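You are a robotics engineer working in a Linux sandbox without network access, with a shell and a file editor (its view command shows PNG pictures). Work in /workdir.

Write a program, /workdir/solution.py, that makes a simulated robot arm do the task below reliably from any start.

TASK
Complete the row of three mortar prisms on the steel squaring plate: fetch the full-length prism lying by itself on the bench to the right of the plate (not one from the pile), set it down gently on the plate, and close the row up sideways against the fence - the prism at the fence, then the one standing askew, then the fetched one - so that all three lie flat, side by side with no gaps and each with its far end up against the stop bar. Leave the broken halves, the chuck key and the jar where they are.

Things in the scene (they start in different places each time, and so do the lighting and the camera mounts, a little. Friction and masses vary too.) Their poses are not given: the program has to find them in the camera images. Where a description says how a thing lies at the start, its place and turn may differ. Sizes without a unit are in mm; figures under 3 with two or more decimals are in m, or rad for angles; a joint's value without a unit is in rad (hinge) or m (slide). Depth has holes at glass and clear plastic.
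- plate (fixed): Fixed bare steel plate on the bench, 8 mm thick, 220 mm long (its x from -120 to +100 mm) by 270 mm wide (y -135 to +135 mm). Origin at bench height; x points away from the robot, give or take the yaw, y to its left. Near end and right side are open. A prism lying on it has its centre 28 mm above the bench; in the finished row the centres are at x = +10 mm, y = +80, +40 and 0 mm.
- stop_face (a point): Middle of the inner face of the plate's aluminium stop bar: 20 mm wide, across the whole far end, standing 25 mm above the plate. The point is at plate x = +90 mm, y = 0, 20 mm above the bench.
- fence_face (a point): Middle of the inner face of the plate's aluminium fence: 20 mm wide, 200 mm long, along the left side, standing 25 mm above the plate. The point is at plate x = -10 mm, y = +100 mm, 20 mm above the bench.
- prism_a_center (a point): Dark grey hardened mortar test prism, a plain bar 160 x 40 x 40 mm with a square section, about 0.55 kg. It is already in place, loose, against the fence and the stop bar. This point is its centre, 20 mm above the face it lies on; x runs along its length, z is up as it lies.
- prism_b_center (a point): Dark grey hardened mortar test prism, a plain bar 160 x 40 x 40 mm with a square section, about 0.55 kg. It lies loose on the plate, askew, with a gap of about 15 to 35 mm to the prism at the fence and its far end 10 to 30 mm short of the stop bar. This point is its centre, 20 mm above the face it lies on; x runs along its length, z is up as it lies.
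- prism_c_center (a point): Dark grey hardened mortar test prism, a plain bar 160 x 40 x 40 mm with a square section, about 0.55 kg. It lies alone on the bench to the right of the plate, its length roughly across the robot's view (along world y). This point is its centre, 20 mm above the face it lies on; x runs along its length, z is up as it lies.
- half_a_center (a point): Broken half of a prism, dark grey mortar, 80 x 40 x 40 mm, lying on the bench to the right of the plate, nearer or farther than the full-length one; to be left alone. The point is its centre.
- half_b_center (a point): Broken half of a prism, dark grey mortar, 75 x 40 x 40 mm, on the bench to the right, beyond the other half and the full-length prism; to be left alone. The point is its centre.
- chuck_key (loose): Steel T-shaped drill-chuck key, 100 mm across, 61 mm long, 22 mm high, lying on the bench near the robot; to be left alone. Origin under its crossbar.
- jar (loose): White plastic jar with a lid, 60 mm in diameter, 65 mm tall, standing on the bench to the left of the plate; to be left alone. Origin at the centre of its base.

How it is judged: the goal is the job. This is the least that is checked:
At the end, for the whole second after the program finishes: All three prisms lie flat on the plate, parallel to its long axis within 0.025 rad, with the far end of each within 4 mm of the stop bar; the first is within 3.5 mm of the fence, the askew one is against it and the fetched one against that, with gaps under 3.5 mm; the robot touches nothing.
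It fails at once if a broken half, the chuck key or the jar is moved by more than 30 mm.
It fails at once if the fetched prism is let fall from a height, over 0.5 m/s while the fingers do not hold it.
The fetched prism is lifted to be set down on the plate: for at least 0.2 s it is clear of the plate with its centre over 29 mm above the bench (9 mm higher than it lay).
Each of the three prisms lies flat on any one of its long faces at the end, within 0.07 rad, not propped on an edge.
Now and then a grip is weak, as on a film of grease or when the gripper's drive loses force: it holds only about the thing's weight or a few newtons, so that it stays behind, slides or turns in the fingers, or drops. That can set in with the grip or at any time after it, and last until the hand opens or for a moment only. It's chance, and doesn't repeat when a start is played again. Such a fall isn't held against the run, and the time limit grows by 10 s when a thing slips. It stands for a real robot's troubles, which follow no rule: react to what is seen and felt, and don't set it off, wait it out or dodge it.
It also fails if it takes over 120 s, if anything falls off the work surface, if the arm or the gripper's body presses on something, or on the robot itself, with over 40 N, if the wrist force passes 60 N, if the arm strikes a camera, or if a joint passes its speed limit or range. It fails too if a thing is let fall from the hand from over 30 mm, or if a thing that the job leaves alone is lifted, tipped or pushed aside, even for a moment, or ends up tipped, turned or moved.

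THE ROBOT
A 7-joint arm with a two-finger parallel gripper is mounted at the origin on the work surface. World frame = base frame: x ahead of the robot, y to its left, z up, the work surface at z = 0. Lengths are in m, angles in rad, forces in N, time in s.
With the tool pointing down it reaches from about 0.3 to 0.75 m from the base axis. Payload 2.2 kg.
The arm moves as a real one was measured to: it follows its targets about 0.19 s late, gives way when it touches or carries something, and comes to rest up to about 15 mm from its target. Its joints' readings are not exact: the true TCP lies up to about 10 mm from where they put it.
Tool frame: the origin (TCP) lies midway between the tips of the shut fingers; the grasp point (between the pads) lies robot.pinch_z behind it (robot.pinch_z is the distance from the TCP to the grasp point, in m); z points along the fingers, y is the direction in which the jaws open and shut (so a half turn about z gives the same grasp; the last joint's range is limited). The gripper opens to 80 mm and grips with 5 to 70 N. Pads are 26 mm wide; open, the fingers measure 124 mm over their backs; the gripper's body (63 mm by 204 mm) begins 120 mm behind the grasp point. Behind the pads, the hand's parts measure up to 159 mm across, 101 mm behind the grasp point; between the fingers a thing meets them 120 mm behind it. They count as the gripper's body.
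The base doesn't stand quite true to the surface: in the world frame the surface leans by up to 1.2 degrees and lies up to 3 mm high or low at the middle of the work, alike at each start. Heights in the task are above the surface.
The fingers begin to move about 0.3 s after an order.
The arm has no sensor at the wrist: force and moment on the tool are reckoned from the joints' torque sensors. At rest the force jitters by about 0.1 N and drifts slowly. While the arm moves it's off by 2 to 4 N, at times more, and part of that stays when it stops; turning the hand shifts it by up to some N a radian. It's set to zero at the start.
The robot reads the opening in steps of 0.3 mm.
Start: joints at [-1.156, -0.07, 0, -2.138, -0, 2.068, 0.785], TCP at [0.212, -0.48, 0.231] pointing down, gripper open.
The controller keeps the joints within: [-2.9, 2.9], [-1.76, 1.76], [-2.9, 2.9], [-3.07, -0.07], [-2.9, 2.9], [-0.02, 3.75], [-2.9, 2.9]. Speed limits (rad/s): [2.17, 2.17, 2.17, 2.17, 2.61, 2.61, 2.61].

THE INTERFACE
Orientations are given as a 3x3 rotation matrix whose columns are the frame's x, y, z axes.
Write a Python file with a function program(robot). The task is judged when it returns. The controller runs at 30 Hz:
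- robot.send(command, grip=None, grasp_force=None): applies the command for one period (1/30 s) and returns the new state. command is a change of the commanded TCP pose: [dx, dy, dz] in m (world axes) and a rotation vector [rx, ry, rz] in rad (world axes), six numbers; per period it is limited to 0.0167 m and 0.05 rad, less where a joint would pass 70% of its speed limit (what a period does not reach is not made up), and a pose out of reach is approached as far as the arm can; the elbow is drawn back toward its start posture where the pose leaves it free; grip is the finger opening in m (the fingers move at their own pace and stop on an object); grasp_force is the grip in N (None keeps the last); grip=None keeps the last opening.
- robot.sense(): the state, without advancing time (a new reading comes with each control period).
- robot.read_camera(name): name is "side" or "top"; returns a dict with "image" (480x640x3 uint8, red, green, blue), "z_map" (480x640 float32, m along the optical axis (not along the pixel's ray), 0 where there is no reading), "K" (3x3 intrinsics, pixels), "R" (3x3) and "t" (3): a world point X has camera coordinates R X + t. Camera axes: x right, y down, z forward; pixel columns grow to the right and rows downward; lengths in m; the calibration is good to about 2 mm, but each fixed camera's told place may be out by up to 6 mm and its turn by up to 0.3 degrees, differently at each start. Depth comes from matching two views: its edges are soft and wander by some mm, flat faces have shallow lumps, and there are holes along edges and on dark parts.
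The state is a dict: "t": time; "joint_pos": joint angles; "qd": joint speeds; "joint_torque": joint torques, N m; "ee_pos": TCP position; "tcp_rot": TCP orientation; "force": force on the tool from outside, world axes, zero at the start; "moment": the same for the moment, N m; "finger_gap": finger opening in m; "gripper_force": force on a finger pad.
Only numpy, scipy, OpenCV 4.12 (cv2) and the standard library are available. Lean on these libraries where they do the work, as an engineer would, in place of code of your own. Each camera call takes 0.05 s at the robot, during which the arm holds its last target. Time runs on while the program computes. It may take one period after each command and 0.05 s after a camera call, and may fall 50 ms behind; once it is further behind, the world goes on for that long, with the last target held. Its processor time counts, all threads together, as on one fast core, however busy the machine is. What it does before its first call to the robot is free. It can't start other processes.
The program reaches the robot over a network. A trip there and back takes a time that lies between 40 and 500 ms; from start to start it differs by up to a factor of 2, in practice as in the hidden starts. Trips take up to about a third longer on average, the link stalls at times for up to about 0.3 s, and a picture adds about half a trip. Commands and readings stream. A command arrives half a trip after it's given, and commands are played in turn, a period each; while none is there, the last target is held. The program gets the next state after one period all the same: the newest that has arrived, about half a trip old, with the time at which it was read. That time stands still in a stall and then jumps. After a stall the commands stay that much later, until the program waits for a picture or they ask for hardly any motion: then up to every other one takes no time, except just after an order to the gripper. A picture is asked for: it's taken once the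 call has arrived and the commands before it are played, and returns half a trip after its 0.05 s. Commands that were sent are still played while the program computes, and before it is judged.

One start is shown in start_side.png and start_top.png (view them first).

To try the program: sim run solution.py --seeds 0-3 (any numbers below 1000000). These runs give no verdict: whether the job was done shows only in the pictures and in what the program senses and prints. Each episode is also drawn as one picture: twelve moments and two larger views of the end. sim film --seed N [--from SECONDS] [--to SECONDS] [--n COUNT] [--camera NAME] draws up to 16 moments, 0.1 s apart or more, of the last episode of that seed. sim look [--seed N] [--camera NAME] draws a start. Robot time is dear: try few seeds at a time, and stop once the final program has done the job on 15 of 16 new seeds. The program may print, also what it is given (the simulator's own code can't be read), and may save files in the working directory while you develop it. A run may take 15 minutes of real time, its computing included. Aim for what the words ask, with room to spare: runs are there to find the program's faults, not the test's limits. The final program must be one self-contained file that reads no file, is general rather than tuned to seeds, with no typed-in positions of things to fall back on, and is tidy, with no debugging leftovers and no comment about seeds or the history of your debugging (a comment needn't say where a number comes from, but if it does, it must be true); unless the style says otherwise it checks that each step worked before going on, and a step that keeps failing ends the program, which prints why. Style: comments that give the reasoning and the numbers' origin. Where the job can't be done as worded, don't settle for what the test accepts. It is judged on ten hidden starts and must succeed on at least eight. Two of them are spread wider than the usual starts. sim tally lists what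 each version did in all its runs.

View /workdir/start_side.png

View /workdir/start_top.png

```bash
cd /workdir; ls -la; sim --help; sim run --help; sim look --help; sim film --help; nproc; python3 -c "import numpy, scipy, cv2; print(numpy.__version__, scipy.__version__, cv2.__version__)"
```

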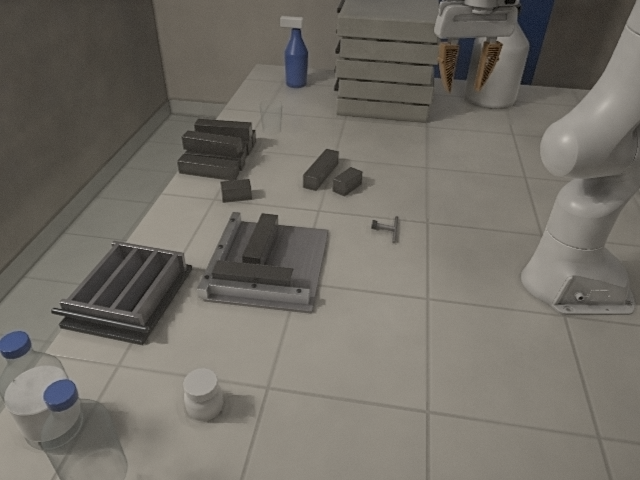

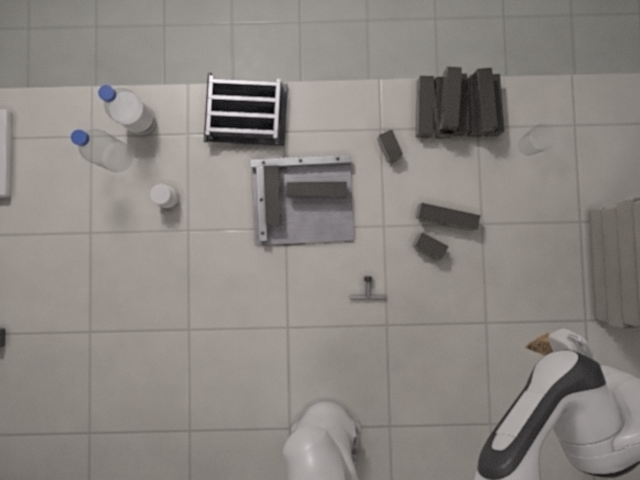

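```text
total 700
drwxr-xr-x  3 agent agent   4096 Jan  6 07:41 .
drwxr-xr-x 23 root  root    4096 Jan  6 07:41 ..
drwxr-xr-x  2 agent agent   4096 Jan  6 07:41 pics
-rw-r--r--  1 agent agent 365555 Jan  1  1970 start_side.png
-rw-r--r--  1 agent agent 333631 Jan  1  1970 start_top.png
usage: sim [-h] {run,look,film,tally} ...

positional arguments:
  {run,look,film,tally}

options:
  -h, --help            show this help message and exit
usage: sim run [-h] [--seeds SEEDS] [--film] program

positional arguments:
  program

options:
  -h, --help     show this help message and exit
  --seeds SEEDS
  --film
usage: sim look [-h] [--seed SEED] [--camera CAMERA]

options:
  -h, --help       show this help message and exit
  --seed SEED
  --camera CAMERA
usage: sim film [-h] [--seed SEED] [--from START] [--to STOP] [--n N]
                [--camera CAMERA]

options:
  -h, --help       show this help message and exit
  --seed SEED
  --from START
  --to STOP
  --n N
  --camera CAMERA
4
2.3.5 1.16.1 4.12.0
```

```bash
cd /workdir; for s in 0 1 2 3 4 5 6 7 8 9 10 11; do sim look --seed $s --camera top; done; ls pics; sim tally
```

```text
picture: /workdir/pics/look_1.png
picture: /workdir/pics/look_2.png
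picture: /workdir/pics/look_3.png
picture: /workdir/pics/look_4.png
picture: /workdir/pics/look_5.png
picture: /workdir/pics/look_6.png
picture: /workdir/pics/look_7.png
picture: /workdir/pics/look_8.png
picture: /workdir/pics/look_9.png
picture: /workdir/pics/look_10.png
picture: /workdir/pics/look_11.png
picture: /workdir/pics/look_12.png
look_1.png
look_10.png
look_11.png
look_12.png
look_2.png
look_3.png
look_4.png
look_5.png
look_6.png
look_7.png
look_8.png
look_9.png
no runs yet
```

```bash
cd /workdir; python3 -c "
import cv2,numpy as np
im=[cv2.imread(f'pics/look_{i}.png') for i in range(1,13)]
print(im[0].shape)
im=[i[40:360,140:600] for i in im]
cv2.imwrite('m.png',np.vstack([np.hstack(im[i:i+3]) for i in range(0,12,3)]))"
```

View /workdir/m.png

```text
(480, 640, 3)
```

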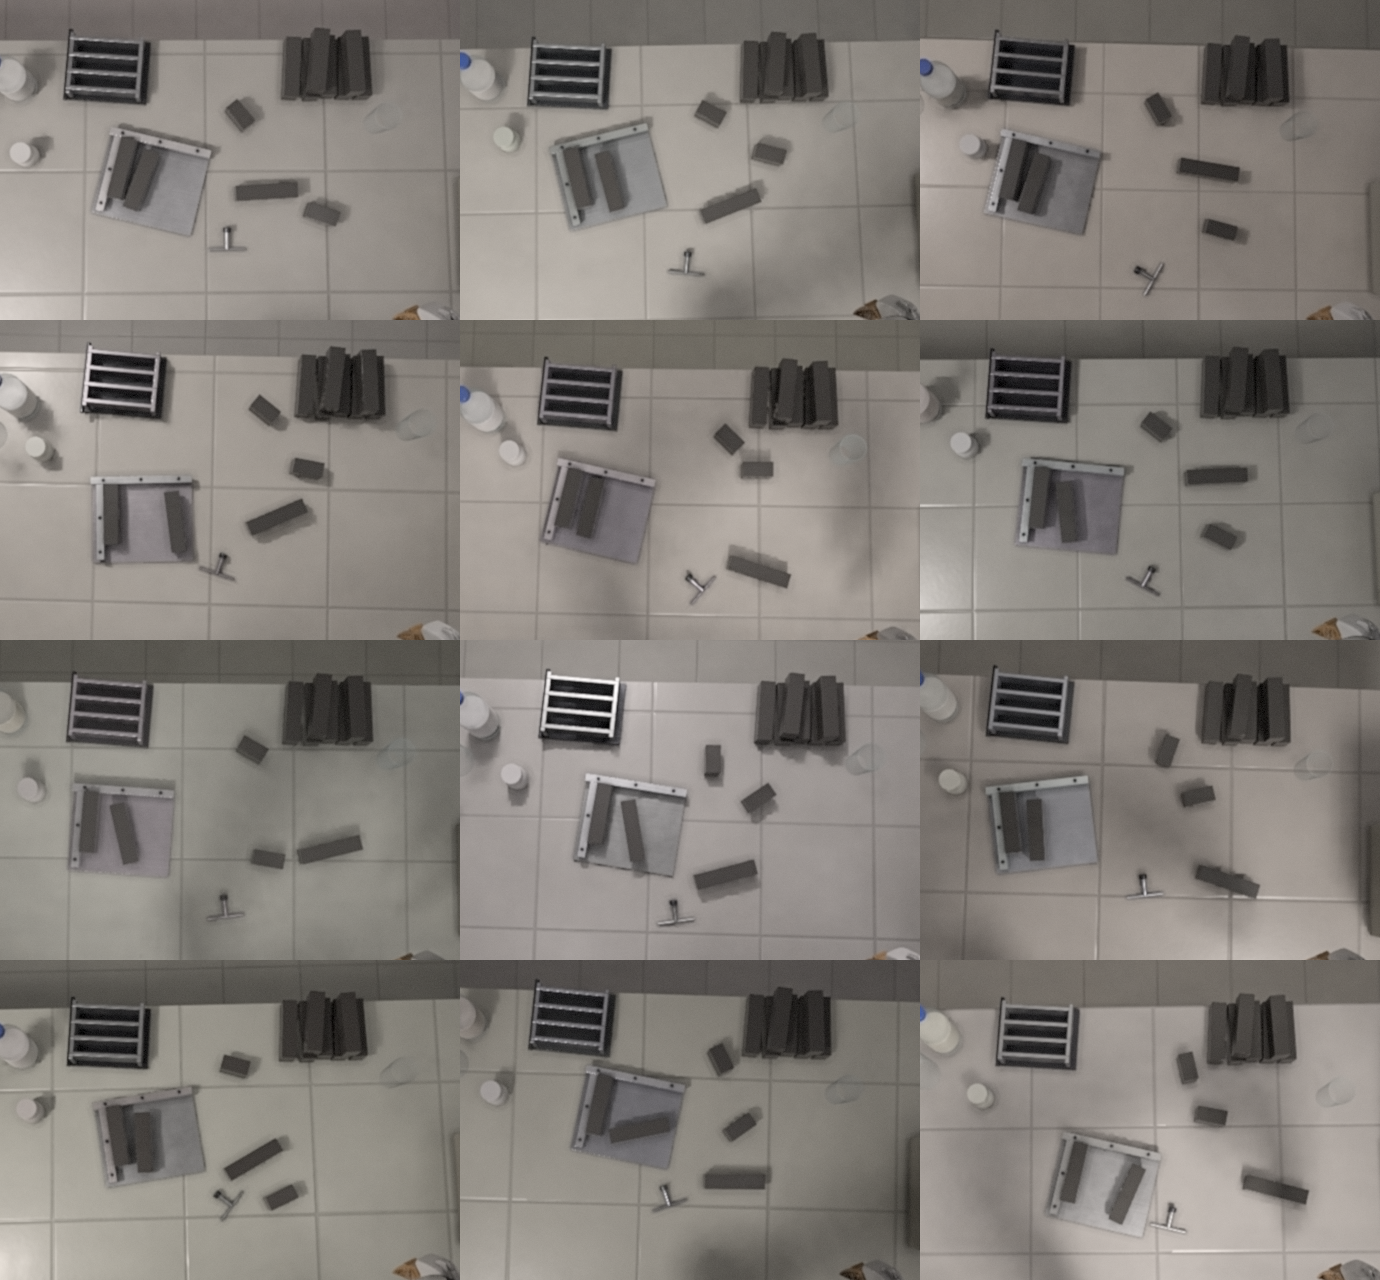

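```bash
cd /workdir; mkdir -p data; cat > cap.py <<'E'
import numpy as np, pickle, os, time
def program(robot):
    s=robot.sense(); print(robot.pinch_z, s, [a for a in dir(robot) if a[0]!='_'])
    out=[]
    for k in range(2):
        for n in ('top','side'):
            out.append((n,robot.read_camera(n))); print(robot.sense()['t'])
    pickle.dump(out,open('/workdir/data/c_%d.pkl'%int(abs(out[0][1]['t'][0])*1e6),'wb'))
    print(int(abs(out[0][1]['t'][0])*1e6))
E
sim run cap.py --seeds 0-5; ls data
```

```text
seed 0: ran (2.43 s)
  peaks (forces smoothed over 0.04 s; joint_speed as a share of its limit): {'wrist_N': 0.04, 'joint_speed': 0.0}
  printed:
    0.0189 {'t': 0.0, 'joint_pos': array([-1.15600954e+00, -7.02515172e-02,  1.78436930e-05, -2.14106791e+00,
           -1.99507171e-07,  2.06807221e+00,  7.85017846e-01]), 'qd': array([-1.08566782e-03, -5.35148019e-04, -8.10417987e-04,  4.07102786e-05,
            8.26009759e-04,  1.84851928e-03,  1.06454317e-04]), 'joint_torque': array([  0.27593385, -27.82953741,   0.23522647,  23.05780454,
             0.57130139,   2.4816927 ,   0.05166727]), 'ee_pos': array([ 0.21109706, -0.47937927,  0.22976482]), 'tcp_rot': array([[ 4.02993329e-01, -9.15202246e-01, -1.10724049e-03],
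           [-9.15198801e-01, -4.02994850e-01,  2.51088176e-03],
           [-2.74417684e-03,  1.47656950e-06, -9.99996235e-01]]), 'force': array([0., 0., 0.]), 'moment': array([-0.00177949, -0.00115104, -0.00267663]), 'gripper_force': 0.0, 'finger_gap': 0.080384} ['MotionError', 'pinch_z', 'read_camera', 'send', 'sense']
    0.2083
    0.4917
    0.7667
    1.05
    136
seed 1: ran (3.08 s)
  peaks (forces smoothed over 0.04 s; joint_speed as a share of its limit): {'wrist_N': 0.04, 'joint_speed': 0.0}
  printed:
    0.0189 {'t': 0.0, 'joint_pos': array([-1.15599820e+00, -7.02411215e-02,  2.02420298e-06, -2.14107920e+00,
            3.00488637e-06,  2.06810222e+00,  7.84995424e-01]), 'qd': array([-0.0009252 , -0.0001276 ,  0.00128326,  0.00099006,  0.00096376,
            0.00101554,  0.00042085]), 'joint_torque': array([  0.27659945, -27.82458471,   0.23760741,  23.06370018,
             0.5757132 ,   2.48359489,   0.05158973]), 'ee_pos': array([ 0.21109713, -0.47938308,  0.22975675]), 'tcp_rot': array([[ 4.03008401e-01, -9.15195617e-01, -1.10028378e-03],
           [-9.15192189e-01, -4.03009903e-01,  2.50485733e-03],
           [-2.73585971e-03, -2.50742831e-06, -9.99996258e-01]]), 'force': array([0., 0., 0.]), 'moment': array([ 0.00264132, -0.00604323,  0.00178795]), 'gripper_force': 0.0, 'finger_gap': 0.080384} ['MotionError', 'pinch_z', 'read_camera', 'send', 'sense']
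    0.3083
    0.75
    1.2083
    1.65
    21297
seed 2: ran (2.86 s)
  peaks (forces smoothed over 0.04 s; joint_speed as a share of its limit): {'wrist_N': 0.04, 'joint_speed': 0.0}
  printed:
    0.0189 {'t': 0.0, 'joint_pos': array([-1.15598293e+00, -7.02407332e-02,  9.31986998e-06, -2.14106897e+00,
           -9.33654710e-06,  2.06811132e+00,  7.85002984e-01]), 'qd': array([ 6.95799345e-04,  3.10239553e-04,  7.56063120e-04, -7.59319474e-04,
            8.28291746e-04,  4.55602740e-04,  8.16299986e-05]), 'joint_torque': array([  0.2758445 , -27.82913073,   0.2302052 ,  23.05775051,
             0.57265824,   2.48202884,   0.04631014]), 'ee_pos': array([ 0.21110814, -0.47938603,  0.22976209]), 'tcp_rot': array([[ 4.03027524e-01, -9.15187193e-01, -1.10309983e-03],
           [-9.15183825e-01, -4.03029034e-01,  2.48291596e-03],
           [-2.71691415e-03,  8.85565232e-06, -9.99996309e-01]]), 'force': array([0., 0., 0.]), 'moment': array([ 0.00066521,  0.00347043, -0.00189013]), 'gripper_force': 0.0, 'finger_gap': 0.080384} ['MotionError', 'pinch_z', 'read_camera', 'send', 'sense']
    0.2833
    0.6667
    1.0583
    1.45
    10759
seed 3: ran (3.15 s)
  peaks (forces smoothed over 0.04 s; joint_speed as a share of its limit): {'wrist_N': 0.04, 'joint_speed': 0.0}
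  printed:
    0.0189 {'t': 0.0, 'joint_pos': array([-1.15599393e+00, -7.02427742e-02, -2.00992976e-06, -2.14107026e+00,
            1.82720062e-05,  2.06809624e+00,  7.85006561e-01]), 'qd': array([ 1.22978372e-04,  5.26821975e-04, -1.18143332e-04, -5.03813187e-04,
            2.96629334e-04, -4.85148182e-04, -6.14777316e-05]), 'joint_torque': array([  0.28087279, -27.82701575,   0.23279096,  23.05322744,
             0.57252948,   2.48490351,   0.05262338]), 'ee_pos': array([ 0.21110137, -0.4793835 ,  0.22976124]), 'tcp_rot': array([[ 4.02991771e-01, -9.15202958e-01, -1.08588332e-03],
           [-9.15199526e-01, -4.02993234e-01,  2.50615036e-03],
           [-2.73123985e-03, -1.61580680e-05, -9.99996270e-01]]), 'force': array([0., 0., 0.]), 'moment': array([-0.00175792, -0.00244382, -0.00373703]), 'gripper_force': 0.0, 'finger_gap': 0.080384} ['MotionError', 'pinch_z', 'read_camera', 'send', 'sense']
    0.325
    0.7917
    1.2583
    1.7167
    10825
seed 4: ran (2.58 s)
  peaks (forces smoothed over 0.04 s; joint_speed as a share of its limit): {'wrist_N': 0.04, 'joint_speed': 0.0}
  printed:
    0.0189 {'t': 0.0, 'joint_pos': array([-1.15599553e+00, -7.02406439e-02,  6.11666488e-06, -2.14106116e+00,
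            5.37113120e-06,  2.06809547e+00,  7.84981945e-01]), 'qd': array([-3.05565797e-04, -5.67981561e-04, -4.05380921e-04,  2.99521369e-04,
            7.17510772e-04, -3.72635647e-05, -6.43230212e-05]), 'joint_torque': array([  0.27762187, -27.83313897,   0.23098108,  23.05865878,
             0.57027643,   2.48854897,   0.04511035]), 'ee_pos': array([ 0.21110306, -0.47938647,  0.22976428]), 'tcp_rot': array([[ 4.03025898e-01, -9.15187919e-01, -1.09430289e-03],
           [-9.15184517e-01, -4.03027384e-01,  2.49567715e-03],
           [-2.72504761e-03, -4.33346380e-06, -9.99996287e-01]]), 'force': array([0., 0., 0.]), 'moment': array([ 0.00694122, -0.00498547,  0.00745407]), 'gripper_force': 0.0, 'finger_gap': 0.080384} ['MotionError', 'pinch_z', 'read_camera', 'send', 'sense']
    0.2333
    0.55
    0.875
    1.1917
    10211
seed 5: ran (2.89 s)
  peaks (forces smoothed over 0.04 s; joint_speed as a share of its limit): {'wrist_N': 0.04, 'joint_speed': 0.0}
  printed:
    0.0189 {'t': 0.0, 'joint_pos': array([-1.15599308e+00, -7.02526719e-02,  3.16711514e-06, -2.14108756e+00,
            7.52600566e-06,  2.06808121e+00,  7.84978509e-01]), 'qd': array([-5.26533358e-04, -1.05342126e-03,  4.32125560e-04,  2.36033134e-05,
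            7.80343705e-04, -1.20149881e-03, -7.00573693e-04]), 'joint_torque': array([  0.27968763, -27.8343419 ,   0.23552031,  23.05094774,
             0.56938271,   2.48079884,   0.0536884 ]), 'ee_pos': array([ 0.21109749, -0.47937317,  0.2297571 ]), 'tcp_rot': array([[ 4.03027618e-01, -9.15187150e-01, -1.10391293e-03],
           [-9.15183674e-01, -4.03029130e-01,  2.52271670e-03],
           [-2.75366698e-03, -6.44141463e-06, -9.99996209e-01]]), 'force': array([0., 0., 0.]), 'moment': array([-0.00058661,  0.00157018,  0.00251701]), 'gripper_force': 0.0, 'finger_gap': 0.080384} ['MotionError', 'pinch_z', 'read_camera', 'send', 'sense']
    0.2833
    0.675
    1.075
    1.475
    7618
6 run
c_10211.pkl
c_10759.pkl
c_10825.pkl
c_136.pkl
c_21297.pkl
c_7618.pkl
```

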